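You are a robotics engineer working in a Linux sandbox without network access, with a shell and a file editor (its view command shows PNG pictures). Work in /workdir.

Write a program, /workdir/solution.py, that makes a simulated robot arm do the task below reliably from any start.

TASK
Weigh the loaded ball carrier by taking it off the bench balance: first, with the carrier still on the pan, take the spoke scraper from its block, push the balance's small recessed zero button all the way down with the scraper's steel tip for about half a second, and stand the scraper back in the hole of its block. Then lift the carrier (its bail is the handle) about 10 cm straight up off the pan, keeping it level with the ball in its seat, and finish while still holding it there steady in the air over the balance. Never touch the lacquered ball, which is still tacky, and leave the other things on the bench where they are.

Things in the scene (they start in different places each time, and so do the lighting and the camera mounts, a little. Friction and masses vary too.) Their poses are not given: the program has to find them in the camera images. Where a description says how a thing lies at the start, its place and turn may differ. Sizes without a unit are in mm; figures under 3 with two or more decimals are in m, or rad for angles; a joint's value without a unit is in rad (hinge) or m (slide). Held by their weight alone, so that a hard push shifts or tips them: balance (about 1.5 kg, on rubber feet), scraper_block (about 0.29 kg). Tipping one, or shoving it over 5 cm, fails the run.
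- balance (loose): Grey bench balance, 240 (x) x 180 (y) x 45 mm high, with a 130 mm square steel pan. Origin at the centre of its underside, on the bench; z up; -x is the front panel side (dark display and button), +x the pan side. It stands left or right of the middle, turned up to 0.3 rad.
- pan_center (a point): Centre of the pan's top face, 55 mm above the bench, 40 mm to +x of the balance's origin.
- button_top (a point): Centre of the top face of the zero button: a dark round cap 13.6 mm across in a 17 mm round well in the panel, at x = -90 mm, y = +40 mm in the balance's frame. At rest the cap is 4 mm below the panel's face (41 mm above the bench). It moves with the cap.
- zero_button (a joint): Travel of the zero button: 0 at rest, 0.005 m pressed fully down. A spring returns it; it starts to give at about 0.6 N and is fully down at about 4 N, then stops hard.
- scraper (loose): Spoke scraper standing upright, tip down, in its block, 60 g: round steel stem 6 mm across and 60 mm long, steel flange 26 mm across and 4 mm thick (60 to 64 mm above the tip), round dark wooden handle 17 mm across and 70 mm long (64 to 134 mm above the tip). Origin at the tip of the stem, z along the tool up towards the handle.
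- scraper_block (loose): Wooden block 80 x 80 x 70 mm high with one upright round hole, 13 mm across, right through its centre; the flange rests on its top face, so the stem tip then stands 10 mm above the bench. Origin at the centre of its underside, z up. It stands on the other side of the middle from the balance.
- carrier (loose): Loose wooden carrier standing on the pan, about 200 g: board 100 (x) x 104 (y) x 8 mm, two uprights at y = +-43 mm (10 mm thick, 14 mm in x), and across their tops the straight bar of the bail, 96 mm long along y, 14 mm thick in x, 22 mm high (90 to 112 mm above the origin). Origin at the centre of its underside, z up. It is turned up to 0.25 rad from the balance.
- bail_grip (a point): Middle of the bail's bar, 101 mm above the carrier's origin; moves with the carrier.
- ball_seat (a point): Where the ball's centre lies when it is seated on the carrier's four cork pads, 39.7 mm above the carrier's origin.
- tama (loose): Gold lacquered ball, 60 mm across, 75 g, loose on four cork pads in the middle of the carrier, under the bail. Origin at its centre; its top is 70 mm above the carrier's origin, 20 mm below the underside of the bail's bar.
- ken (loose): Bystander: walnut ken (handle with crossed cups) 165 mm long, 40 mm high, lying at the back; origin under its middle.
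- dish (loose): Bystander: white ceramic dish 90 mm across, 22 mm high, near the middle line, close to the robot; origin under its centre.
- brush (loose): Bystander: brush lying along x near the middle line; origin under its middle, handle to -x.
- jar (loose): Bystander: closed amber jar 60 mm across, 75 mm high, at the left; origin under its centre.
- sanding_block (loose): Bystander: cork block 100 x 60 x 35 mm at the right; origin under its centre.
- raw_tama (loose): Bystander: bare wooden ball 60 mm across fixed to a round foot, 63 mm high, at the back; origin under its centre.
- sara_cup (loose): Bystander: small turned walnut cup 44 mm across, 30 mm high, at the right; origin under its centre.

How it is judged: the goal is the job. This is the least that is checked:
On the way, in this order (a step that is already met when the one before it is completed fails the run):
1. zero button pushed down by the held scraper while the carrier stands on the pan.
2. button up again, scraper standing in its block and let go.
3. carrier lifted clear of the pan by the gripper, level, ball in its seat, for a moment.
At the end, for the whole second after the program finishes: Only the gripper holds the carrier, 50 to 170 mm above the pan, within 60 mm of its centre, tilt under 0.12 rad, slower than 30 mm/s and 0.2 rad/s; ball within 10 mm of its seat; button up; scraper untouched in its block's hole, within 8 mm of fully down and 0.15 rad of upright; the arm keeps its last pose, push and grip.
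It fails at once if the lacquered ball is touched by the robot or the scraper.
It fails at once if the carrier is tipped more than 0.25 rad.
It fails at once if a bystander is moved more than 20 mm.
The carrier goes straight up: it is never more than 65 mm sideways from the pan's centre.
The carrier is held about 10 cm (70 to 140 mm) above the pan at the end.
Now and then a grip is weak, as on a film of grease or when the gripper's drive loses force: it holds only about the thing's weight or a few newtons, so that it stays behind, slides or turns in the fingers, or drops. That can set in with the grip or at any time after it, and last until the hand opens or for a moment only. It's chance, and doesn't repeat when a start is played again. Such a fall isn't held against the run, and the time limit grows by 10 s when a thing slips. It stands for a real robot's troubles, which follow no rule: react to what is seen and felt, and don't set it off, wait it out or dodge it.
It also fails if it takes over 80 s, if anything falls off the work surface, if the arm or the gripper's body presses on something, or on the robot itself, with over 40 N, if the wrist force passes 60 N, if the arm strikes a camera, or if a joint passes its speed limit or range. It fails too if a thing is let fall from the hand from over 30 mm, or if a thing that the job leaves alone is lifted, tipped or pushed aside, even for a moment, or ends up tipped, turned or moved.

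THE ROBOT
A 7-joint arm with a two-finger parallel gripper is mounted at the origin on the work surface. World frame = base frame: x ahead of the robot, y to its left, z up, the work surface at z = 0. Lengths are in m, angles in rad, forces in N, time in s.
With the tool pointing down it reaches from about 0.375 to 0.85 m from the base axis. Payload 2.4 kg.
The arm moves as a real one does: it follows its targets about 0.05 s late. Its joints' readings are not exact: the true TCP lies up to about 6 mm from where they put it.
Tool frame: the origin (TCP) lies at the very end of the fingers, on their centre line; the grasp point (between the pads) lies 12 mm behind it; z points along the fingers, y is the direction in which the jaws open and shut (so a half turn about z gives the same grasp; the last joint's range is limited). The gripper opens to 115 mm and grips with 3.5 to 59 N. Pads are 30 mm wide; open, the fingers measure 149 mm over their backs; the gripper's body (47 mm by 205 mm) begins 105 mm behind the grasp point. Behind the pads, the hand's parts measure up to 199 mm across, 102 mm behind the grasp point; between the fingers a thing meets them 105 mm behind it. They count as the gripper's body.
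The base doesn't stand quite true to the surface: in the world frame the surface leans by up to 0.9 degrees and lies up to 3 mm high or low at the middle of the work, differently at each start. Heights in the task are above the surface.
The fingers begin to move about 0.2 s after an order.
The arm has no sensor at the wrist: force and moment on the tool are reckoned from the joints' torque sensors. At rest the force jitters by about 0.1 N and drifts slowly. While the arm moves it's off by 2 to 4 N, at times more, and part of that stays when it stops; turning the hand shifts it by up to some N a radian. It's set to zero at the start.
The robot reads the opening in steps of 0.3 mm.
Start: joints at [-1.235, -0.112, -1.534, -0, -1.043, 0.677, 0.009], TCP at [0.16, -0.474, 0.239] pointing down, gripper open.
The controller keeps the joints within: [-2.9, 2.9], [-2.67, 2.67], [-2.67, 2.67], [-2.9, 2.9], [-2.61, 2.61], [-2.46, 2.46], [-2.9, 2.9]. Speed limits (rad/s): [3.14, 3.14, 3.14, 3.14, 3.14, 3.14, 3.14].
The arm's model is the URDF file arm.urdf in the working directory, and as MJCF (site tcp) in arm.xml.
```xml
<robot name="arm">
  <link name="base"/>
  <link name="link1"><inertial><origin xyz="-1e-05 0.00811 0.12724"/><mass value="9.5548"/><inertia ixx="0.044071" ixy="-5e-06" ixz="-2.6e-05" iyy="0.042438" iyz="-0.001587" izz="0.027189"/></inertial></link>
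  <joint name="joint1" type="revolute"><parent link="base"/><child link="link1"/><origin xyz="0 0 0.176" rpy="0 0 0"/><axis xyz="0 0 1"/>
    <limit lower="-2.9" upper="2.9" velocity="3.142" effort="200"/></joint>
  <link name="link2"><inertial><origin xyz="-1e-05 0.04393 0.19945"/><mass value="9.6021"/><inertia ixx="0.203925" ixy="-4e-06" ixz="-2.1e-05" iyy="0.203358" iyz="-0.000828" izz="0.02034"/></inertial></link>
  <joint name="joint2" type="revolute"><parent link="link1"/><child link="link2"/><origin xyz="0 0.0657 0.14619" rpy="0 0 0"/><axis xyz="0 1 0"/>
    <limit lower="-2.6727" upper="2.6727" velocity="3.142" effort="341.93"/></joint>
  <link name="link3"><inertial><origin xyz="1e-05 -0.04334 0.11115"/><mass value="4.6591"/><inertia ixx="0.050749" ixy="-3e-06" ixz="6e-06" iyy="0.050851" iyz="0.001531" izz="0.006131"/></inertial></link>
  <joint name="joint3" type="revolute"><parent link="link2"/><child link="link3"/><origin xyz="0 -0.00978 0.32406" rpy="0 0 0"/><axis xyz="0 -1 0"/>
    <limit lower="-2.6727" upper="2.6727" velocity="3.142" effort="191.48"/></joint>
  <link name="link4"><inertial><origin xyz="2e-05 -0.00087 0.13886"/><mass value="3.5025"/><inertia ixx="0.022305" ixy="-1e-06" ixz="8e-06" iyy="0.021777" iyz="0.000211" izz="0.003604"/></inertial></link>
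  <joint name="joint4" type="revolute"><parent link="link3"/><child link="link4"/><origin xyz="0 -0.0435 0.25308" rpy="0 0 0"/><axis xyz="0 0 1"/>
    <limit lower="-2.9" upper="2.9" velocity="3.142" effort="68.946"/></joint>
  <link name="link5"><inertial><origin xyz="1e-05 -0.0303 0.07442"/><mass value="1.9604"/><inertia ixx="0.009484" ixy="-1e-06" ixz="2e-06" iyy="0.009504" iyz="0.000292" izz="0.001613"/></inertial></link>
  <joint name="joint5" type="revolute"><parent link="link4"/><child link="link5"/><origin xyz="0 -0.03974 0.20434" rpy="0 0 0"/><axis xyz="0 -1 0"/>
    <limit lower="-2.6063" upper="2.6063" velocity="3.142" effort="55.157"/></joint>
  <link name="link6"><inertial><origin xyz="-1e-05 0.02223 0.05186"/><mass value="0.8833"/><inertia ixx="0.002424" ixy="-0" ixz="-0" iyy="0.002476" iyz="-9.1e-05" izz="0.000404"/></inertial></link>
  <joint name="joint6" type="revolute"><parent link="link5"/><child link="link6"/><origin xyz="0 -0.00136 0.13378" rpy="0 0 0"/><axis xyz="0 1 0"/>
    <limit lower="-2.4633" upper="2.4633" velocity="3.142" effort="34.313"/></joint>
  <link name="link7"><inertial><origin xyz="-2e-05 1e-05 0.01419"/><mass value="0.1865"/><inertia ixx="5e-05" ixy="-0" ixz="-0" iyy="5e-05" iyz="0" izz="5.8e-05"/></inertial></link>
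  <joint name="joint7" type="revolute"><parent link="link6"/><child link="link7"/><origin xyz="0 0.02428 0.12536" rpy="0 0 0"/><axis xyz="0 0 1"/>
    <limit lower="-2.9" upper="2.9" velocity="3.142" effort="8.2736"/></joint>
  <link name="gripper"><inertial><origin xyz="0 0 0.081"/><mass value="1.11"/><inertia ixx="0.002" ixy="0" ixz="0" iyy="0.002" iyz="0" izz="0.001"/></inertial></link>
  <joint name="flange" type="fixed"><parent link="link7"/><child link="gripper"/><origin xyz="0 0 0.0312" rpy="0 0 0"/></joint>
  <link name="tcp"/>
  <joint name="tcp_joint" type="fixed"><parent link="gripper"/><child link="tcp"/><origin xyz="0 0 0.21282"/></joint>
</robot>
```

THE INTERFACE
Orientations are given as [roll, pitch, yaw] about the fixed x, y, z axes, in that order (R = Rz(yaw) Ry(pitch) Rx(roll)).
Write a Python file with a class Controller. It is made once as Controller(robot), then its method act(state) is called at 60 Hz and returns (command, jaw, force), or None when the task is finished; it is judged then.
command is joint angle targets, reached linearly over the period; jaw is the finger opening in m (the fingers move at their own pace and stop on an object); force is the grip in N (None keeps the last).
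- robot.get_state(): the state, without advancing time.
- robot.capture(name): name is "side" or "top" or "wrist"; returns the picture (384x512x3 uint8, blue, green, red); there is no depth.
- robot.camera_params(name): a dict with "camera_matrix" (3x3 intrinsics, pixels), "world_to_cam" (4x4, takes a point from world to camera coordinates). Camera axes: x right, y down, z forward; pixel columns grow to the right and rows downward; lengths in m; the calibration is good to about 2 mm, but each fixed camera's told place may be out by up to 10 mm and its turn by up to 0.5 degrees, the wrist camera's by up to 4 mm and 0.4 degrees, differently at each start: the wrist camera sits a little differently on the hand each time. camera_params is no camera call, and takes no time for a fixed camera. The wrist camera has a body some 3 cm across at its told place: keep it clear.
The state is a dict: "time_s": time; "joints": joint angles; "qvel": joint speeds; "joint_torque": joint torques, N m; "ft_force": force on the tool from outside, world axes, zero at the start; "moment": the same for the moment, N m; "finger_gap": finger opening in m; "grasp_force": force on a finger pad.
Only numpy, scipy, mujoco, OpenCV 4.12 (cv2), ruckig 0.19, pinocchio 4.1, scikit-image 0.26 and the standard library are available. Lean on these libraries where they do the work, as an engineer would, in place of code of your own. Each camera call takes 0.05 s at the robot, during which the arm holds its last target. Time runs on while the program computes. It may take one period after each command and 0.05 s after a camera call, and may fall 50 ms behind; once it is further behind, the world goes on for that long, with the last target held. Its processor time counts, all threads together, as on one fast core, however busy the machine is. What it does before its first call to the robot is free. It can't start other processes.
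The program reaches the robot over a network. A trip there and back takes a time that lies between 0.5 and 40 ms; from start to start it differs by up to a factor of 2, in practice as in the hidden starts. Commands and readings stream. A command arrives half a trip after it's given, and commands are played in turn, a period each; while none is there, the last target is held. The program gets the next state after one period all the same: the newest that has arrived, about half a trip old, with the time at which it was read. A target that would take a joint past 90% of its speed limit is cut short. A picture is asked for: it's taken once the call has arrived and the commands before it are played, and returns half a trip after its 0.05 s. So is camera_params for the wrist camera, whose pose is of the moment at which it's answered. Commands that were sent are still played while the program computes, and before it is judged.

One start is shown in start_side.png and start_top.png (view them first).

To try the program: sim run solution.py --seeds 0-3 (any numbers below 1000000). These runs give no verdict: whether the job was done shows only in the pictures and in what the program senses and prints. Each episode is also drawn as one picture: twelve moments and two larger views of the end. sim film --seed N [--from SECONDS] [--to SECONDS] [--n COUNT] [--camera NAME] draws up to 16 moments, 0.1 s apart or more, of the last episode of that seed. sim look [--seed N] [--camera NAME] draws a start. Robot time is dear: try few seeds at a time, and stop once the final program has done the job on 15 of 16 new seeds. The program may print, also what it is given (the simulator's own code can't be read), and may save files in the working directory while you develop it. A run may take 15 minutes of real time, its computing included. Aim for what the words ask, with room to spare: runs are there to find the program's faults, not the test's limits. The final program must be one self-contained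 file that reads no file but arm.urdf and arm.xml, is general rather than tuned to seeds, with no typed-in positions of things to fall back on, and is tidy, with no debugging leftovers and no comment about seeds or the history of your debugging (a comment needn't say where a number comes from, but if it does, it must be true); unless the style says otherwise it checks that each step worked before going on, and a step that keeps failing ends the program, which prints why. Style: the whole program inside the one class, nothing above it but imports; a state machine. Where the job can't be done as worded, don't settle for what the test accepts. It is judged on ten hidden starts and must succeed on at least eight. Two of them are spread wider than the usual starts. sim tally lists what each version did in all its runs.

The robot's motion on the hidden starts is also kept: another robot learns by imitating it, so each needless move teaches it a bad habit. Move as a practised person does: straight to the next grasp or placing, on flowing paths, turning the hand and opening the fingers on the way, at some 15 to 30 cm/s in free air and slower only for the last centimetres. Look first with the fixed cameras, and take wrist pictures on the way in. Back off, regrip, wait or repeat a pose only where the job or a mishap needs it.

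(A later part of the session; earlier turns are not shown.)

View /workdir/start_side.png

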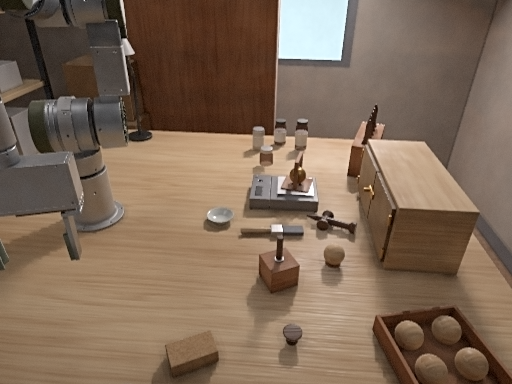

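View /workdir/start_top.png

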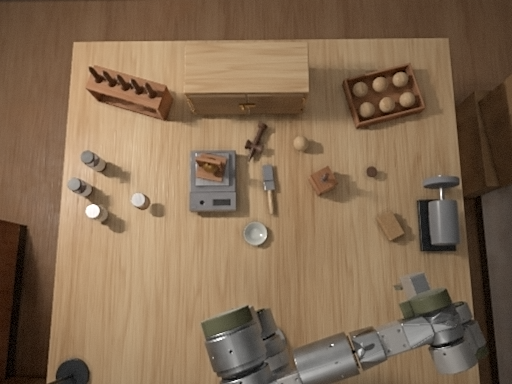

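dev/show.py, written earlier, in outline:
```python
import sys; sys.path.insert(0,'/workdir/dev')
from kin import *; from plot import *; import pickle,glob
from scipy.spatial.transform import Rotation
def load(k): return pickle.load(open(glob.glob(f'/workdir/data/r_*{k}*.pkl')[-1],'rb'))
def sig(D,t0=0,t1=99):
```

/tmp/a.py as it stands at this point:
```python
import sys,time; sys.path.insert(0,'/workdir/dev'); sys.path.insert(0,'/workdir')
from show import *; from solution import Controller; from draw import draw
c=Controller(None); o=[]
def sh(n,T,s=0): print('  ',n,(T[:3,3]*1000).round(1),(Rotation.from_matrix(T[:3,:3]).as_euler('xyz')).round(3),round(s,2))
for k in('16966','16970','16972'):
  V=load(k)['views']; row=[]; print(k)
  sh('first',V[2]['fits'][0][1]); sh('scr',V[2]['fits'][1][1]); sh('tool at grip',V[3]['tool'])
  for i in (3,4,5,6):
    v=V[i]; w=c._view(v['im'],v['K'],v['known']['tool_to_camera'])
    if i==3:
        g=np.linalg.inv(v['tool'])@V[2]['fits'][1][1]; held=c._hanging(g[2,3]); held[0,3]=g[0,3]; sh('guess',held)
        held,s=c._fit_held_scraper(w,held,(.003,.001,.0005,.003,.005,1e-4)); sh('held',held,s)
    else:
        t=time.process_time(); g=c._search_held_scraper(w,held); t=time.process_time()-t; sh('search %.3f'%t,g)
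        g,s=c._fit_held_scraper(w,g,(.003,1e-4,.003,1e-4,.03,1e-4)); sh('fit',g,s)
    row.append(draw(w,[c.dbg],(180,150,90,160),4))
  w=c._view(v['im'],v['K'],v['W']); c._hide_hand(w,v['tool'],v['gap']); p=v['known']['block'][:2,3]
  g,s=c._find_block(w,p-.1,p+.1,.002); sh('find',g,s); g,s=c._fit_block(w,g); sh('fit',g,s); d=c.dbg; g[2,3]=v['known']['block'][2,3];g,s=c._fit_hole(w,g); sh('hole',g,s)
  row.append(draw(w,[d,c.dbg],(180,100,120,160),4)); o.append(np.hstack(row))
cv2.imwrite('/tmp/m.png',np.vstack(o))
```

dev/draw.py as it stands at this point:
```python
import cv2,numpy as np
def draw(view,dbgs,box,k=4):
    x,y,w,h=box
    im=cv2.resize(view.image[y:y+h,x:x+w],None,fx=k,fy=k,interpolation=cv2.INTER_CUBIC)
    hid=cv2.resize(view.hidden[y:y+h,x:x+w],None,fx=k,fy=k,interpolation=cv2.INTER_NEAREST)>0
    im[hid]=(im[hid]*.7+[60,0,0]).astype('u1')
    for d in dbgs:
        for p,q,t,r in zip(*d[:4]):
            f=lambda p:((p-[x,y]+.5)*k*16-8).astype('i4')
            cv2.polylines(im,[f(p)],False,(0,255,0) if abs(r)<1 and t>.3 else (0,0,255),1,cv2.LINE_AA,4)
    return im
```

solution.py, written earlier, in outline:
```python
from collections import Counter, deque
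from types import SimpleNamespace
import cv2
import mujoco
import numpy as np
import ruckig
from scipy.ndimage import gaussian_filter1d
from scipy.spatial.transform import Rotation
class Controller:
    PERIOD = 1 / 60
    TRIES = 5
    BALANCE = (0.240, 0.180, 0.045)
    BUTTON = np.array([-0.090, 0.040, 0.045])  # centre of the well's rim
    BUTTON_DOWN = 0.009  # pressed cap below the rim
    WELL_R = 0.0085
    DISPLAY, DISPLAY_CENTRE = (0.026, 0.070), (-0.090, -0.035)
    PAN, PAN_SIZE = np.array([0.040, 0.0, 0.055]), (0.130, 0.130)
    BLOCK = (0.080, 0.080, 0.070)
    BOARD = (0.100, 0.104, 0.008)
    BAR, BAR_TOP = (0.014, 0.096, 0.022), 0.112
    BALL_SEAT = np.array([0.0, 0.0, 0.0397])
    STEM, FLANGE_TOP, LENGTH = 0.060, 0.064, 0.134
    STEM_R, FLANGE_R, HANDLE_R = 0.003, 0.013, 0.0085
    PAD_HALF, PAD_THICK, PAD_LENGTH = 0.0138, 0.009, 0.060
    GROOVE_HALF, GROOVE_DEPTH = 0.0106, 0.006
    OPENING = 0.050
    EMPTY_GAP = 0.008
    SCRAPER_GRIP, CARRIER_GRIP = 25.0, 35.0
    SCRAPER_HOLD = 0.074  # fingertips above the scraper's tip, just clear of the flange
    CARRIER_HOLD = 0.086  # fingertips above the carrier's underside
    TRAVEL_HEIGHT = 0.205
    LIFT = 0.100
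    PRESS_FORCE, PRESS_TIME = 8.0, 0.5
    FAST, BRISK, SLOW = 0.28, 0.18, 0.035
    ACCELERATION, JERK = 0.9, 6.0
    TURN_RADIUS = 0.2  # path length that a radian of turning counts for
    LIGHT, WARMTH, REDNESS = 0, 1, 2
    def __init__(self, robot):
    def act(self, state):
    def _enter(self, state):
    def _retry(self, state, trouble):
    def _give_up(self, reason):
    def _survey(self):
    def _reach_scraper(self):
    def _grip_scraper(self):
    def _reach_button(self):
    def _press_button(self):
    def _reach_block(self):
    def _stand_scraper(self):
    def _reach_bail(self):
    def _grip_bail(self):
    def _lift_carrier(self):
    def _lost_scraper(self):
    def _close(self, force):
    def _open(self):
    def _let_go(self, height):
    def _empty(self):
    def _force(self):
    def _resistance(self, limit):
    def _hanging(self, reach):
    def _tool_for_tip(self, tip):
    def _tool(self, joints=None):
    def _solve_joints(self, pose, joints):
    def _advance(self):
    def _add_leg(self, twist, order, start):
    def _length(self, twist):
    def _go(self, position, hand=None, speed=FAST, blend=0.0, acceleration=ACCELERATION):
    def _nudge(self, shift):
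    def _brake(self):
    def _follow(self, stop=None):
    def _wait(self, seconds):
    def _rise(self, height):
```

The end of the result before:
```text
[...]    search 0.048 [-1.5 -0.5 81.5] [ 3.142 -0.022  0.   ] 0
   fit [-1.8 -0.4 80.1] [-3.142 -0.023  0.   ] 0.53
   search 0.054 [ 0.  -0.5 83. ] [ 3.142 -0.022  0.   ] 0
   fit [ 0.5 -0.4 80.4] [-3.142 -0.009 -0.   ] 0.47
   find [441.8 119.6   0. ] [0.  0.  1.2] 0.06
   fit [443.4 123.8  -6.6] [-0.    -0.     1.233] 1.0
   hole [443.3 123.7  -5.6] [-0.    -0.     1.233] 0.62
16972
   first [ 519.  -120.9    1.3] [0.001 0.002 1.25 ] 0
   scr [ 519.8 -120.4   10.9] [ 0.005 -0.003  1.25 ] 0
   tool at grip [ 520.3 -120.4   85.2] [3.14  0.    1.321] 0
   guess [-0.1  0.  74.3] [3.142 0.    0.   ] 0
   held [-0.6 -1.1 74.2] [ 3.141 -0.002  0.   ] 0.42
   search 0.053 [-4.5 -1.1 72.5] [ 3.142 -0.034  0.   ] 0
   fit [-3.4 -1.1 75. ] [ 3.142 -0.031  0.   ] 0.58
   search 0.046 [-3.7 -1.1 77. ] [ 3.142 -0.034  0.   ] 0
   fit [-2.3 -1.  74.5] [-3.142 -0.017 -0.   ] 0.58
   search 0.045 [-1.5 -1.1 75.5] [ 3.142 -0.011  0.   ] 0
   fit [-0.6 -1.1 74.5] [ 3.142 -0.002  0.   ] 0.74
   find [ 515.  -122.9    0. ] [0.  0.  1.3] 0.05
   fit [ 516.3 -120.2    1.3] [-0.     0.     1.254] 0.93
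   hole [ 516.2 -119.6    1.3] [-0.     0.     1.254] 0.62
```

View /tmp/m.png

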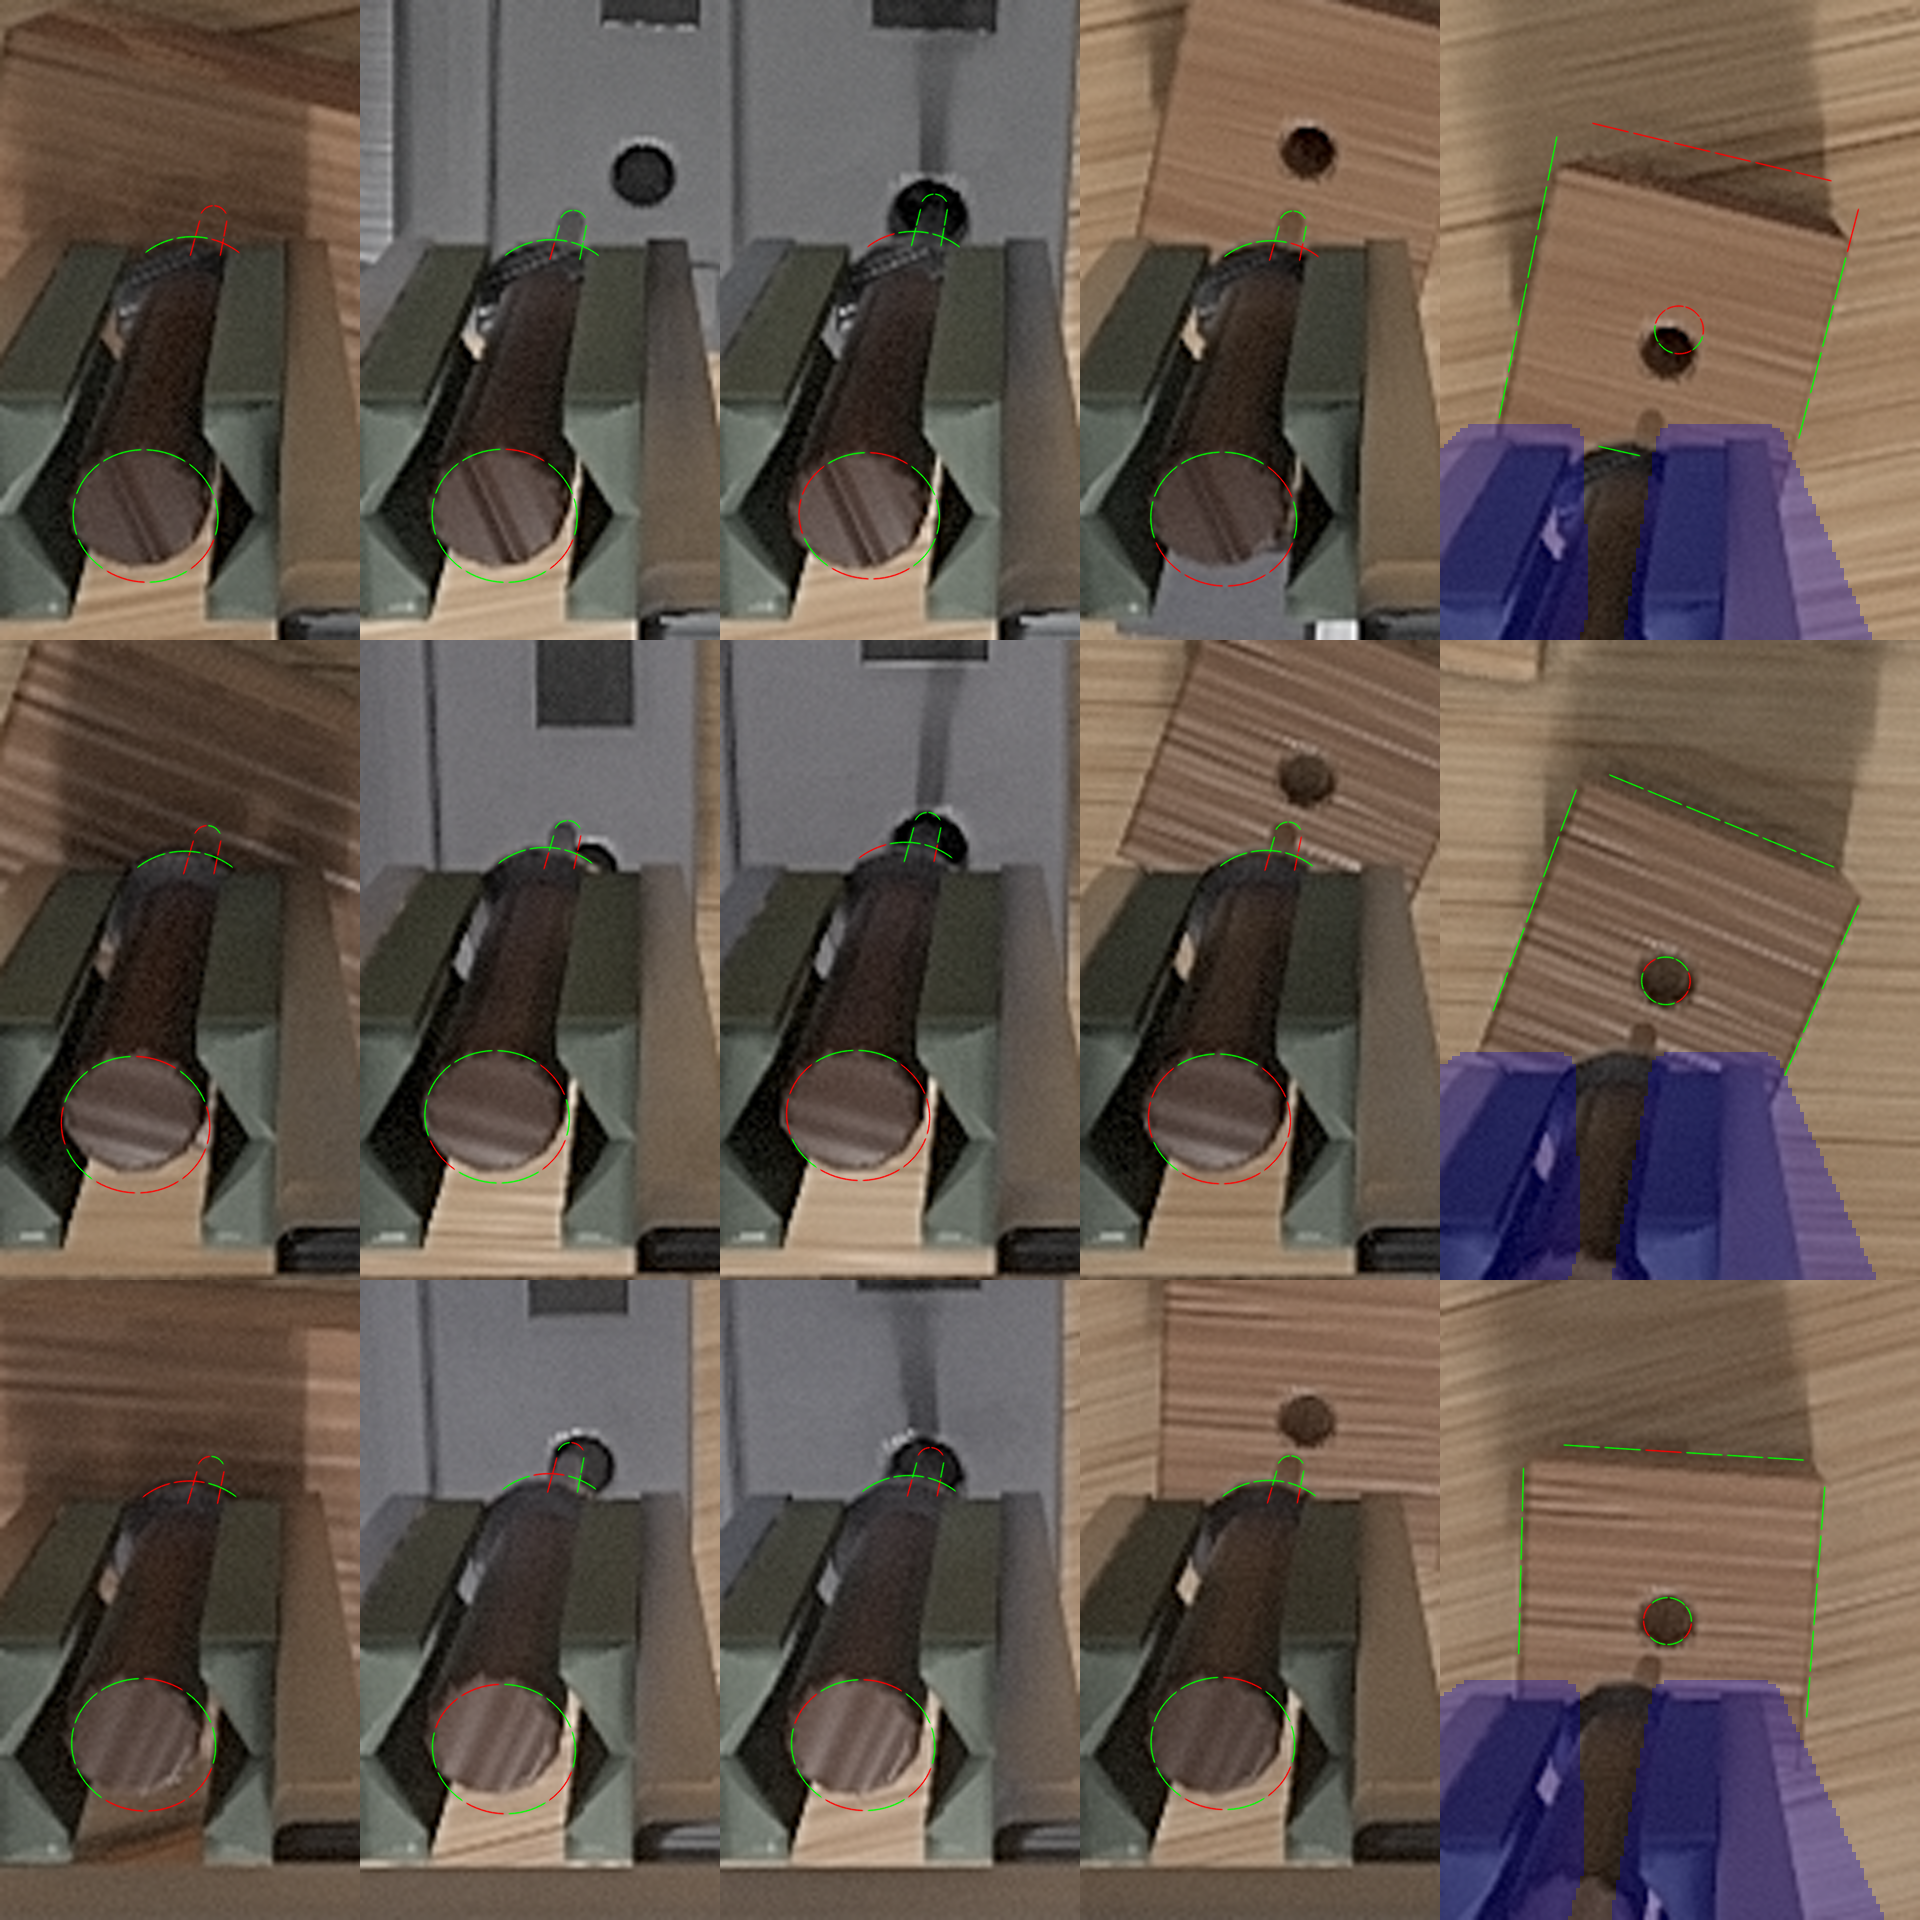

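```bash
cd /workdir; cat > /tmp/a.py <<'E'
import sys,time; sys.path.insert(0,'/workdir/dev'); sys.path.insert(0,'/workdir')
from show import *
o=[]
for k in('16970','16972'):
    L=load(k)['log']; t=np.array([l[0]['time_s'] for l in L]); Q=np.array([l[0]['joints'] for l in L]); C=np.array([l[1] for l in L])
    lag=[]
    for j in range(7):
        ds=np.arange(0.03,.2,.002); e=[np.median(np.abs(Q[:,j]-np.interp(t-d,t,C[:,j]))[np.abs(np.gradient(C[:,j]))>.3*np.abs(np.gradient(C[:,j])).max()]) for d in ds]; lag.append(ds[np.argmin(e)])
    print(np.round(lag,3)); d=np.median(lag)
    Cd=np.array([np.interp(t-d,t,C[:,j]) for j in range(7)]).T
    m=(t>2.5)&(t<15)
    o+= [plot(t[m],np.gradient(Cd,t,axis=0)[m][:,[0,1,2,4,5]],'vel 1r 2g 3b 5k 6m',h=220),plot(t[m],(Q-Cd)[m][:,[0,1,2,4,5]]*1e3,'err mrad',h=300),plot(t[m],np.array([fk(a)[:3,3]-fk(b)[:3,3] for a,b in zip(Q,Cd)])[m]*1e3,'cart',h=220)]
    print(C[::150])
cv2.imwrite('/tmp/m.png',np.vstack(o))
E
python /tmp/a.py
```

View /tmp/m.png

```text
[0.092 0.098 0.098 0.198 0.096 0.098 0.092]
[[-1.2351 -0.1063 -1.5336  0.0015 -1.0457  0.6769  0.0088]
 [ 0.2014 -0.2431 -1.7054  0.0002 -1.0871  0.5921  1.7143]
 [ 0.281  -0.1706 -1.8216 -0.     -1.0104  0.4802  1.8018]
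 [-0.3501 -0.0487 -1.7191 -0.     -0.9599  0.5113  1.1707]
 [ 0.0548 -0.227  -1.7281  0.     -1.0713  0.5691  1.5756]
 [ 0.282  -0.1439 -1.879  -0.     -0.978   0.4284  1.8028]
 [-0.3369  0.256  -1.2434  0.     -0.8784  0.7637  1.2335]
 [-0.335   0.264  -1.2093 -0.     -0.8797  0.7886  1.2234]]
[0.086 0.096 0.088 0.164 0.088 0.09  0.084]
[[-1.2352 -0.1068 -1.5441 -0.0002 -1.0453  0.6767  0.0088]
 [-0.2304 -0.0174 -1.5326 -0.     -0.9838  0.6426  1.5904]
 [-0.1396 -0.0419 -1.5389  0.     -0.9976  0.647   1.6811]
 [ 0.6782  0.2932 -1.3518 -0.     -0.8348  0.6618  2.499 ]
 [ 0.471   0.0676 -1.4742 -0.     -0.9444  0.6554  2.2918]
 [-0.2204  0.0046 -1.6204 -0.     -0.9502  0.5664  1.6004]
 [ 0.016   0.0096 -1.483  -0.     -0.9782  0.6708  1.8424]
 [ 0.5007  0.4681 -1.1241 -0.     -0.7732  0.7761  2.3542]]
```

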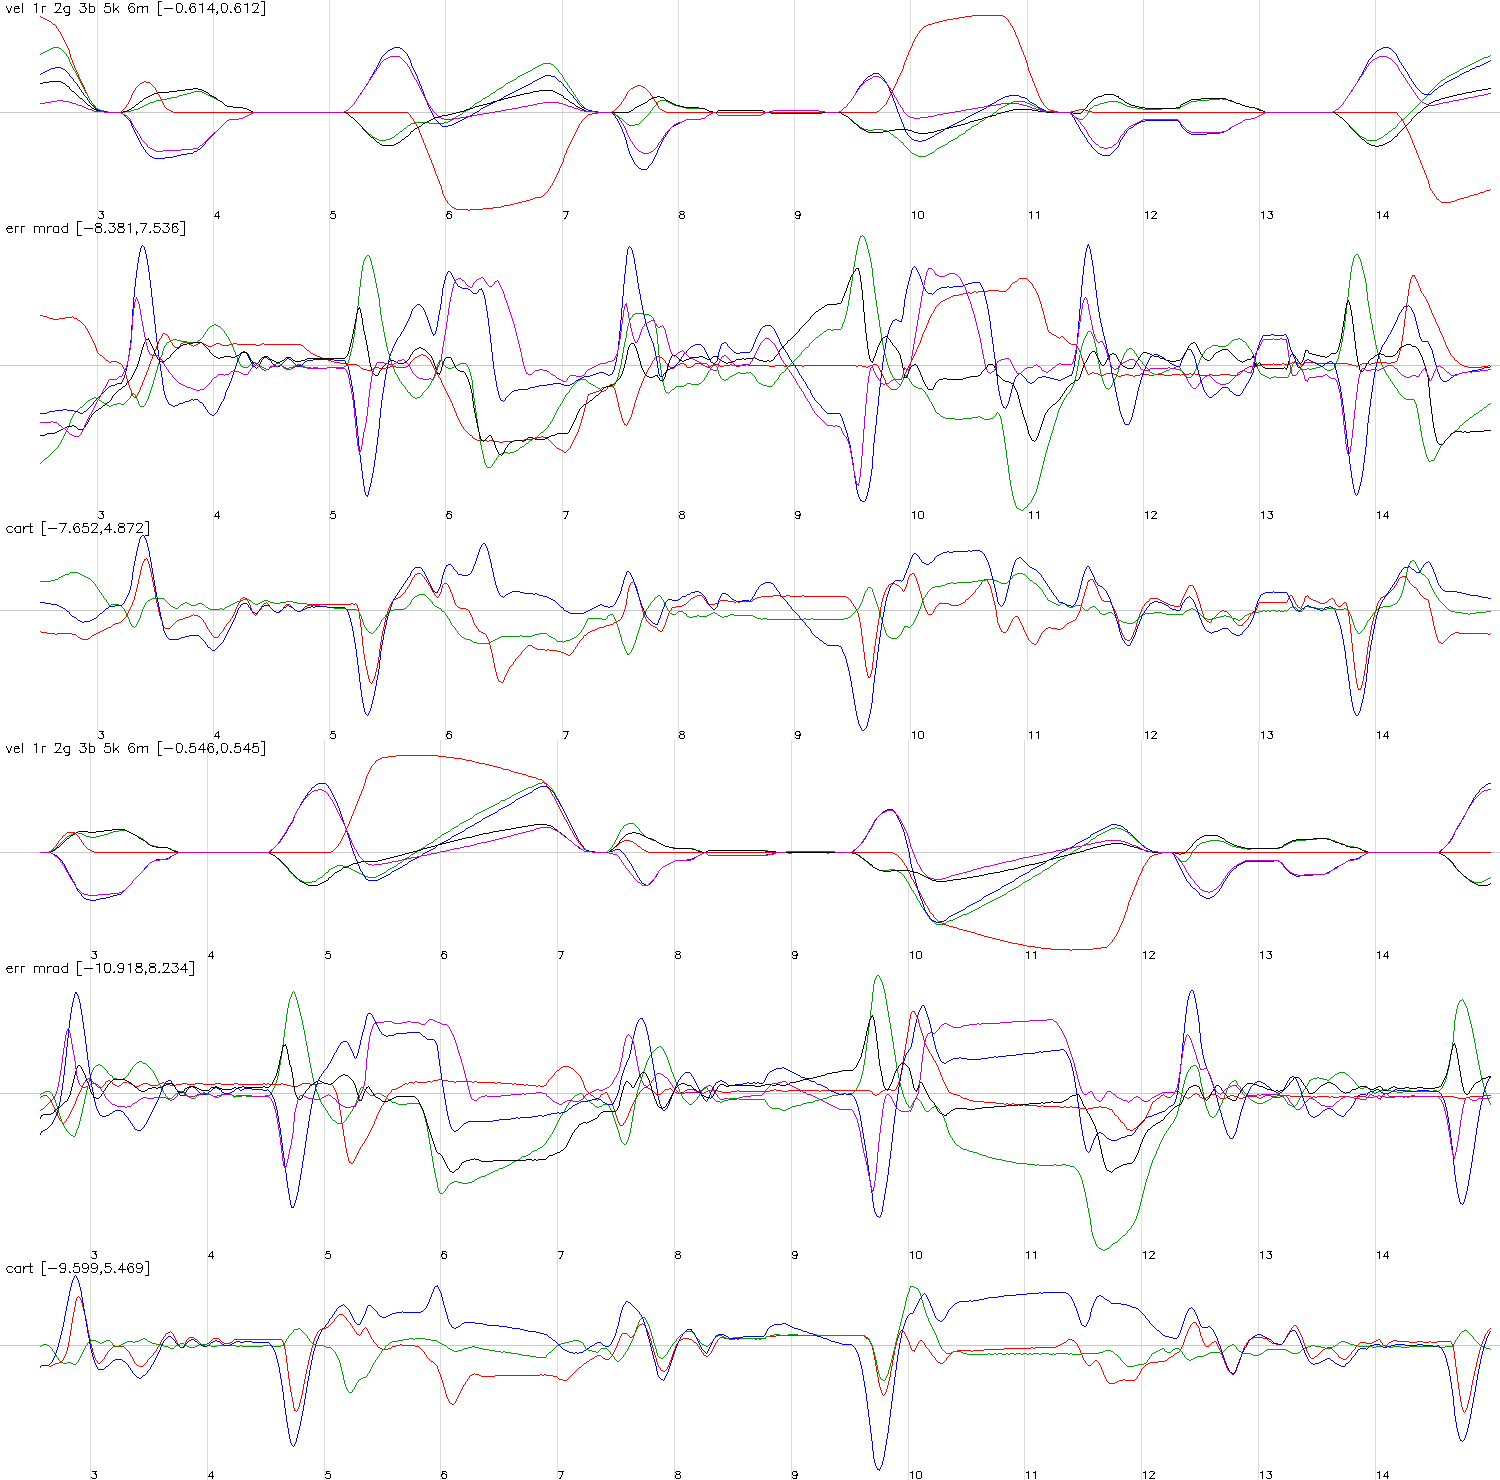

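```bash
cd /workdir; cat > /tmp/a.py <<'E'
import sys,time; sys.path.insert(0,'/workdir/dev'); sys.path.insert(0,'/workdir')
from show import *; from solution import Controller; from draw import draw
c=Controller(None); o=[]
for k in('16966','16970','16972'):
  V=load(k)['views']; row=[]
  for i in (3,4):
    v=V[i]; w=c._view(v['im'],v['K'],v['known']['tool_to_camera']); out=[]
    for r in (.007,.0073,.0076,.0079,.0082):
        g=c._hanging(.0743); g[0,3]=.001
        T,s=c._fit(w,g,c._ring(r,.134,count=14),(.003,.001,1e-4,1e-4,1e-4,1e-4),(1,0,0),reaches=(4,3,2)); out.append('%.1f:%s %.2f %.2f'%(r*1e3,(T[:2,3]*1e3).round(1),s,np.median(c.dbg[3])))
        if r==.0076: row.append(draw(w,[c.dbg],(185,240,60,60),8))
    print(*out,sep=' | ')
  o.append(np.hstack(row))
cv2.imwrite('/tmp/m.png',np.vstack(o))
E
OMP_NUM_THREADS=1 python /tmp/a.py
```

View /tmp/m.png

```text
7.0:[0.7 0.5] 0.57 -0.95 | 7.3:[0.8 0.4] 0.79 -0.60 | 7.6:[0.6 0.1] 0.93 -0.22 | 7.9:[0.7 0. ] 0.86 0.30 | 8.2:[ 0.1 -0.2] 0.71 0.40
7.0:[0.8 0.7] 0.79 -0.75 | 7.3:[0.8 0.5] 0.86 -0.22 | 7.6:[0.8 0.2] 0.93 -0.02 | 7.9:[0.8 0.1] 0.71 0.55 | 8.2:[-0.1 -0.1] 0.57 -0.04
7.0:[-1.8 -0.7] 0.50 -0.94 | 7.3:[-2.1 -0.4] 0.71 -0.16 | 7.6:[-1.5 -0.2] 0.43 -0.70 | 7.9:[-1.3 -0.4] 0.64 -0.15 | 8.2:[ 1.  -0.1] 0.50 0.08
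7.0:[ 0.7 -0.9] 0.50 -0.47 | 7.3:[ 0.6 -0.9] 0.29 0.08 | 7.6:[ 0.1 -0.3] 0.43 -0.24 | 7.9:[-0.  -1.9] 0.50 -0.41 | 8.2:[-0.8 -0.9] 0.43 -0.93
7.0:[-1.7  0.4] 0.43 -0.19 | 7.3:[-1.5 -0.1] 0.64 -0.32 | 7.6:[-1.2  0.1] 0.71 -0.08 | 7.9:[-0.9 -0.2] 0.64 0.04 | 8.2:[-0.6 -0.8] 0.57 -0.22
7.0:[-1.3  0. ] 0.64 -0.76 | 7.3:[-1.4 -0.3] 0.79 -0.29 | 7.6:[-1.3 -0.1] 0.93 0.25 | 7.9:[-1.2 -0.2] 0.57 0.70 | 8.2:[-0.5 -0.7] 0.57 -0.02
```

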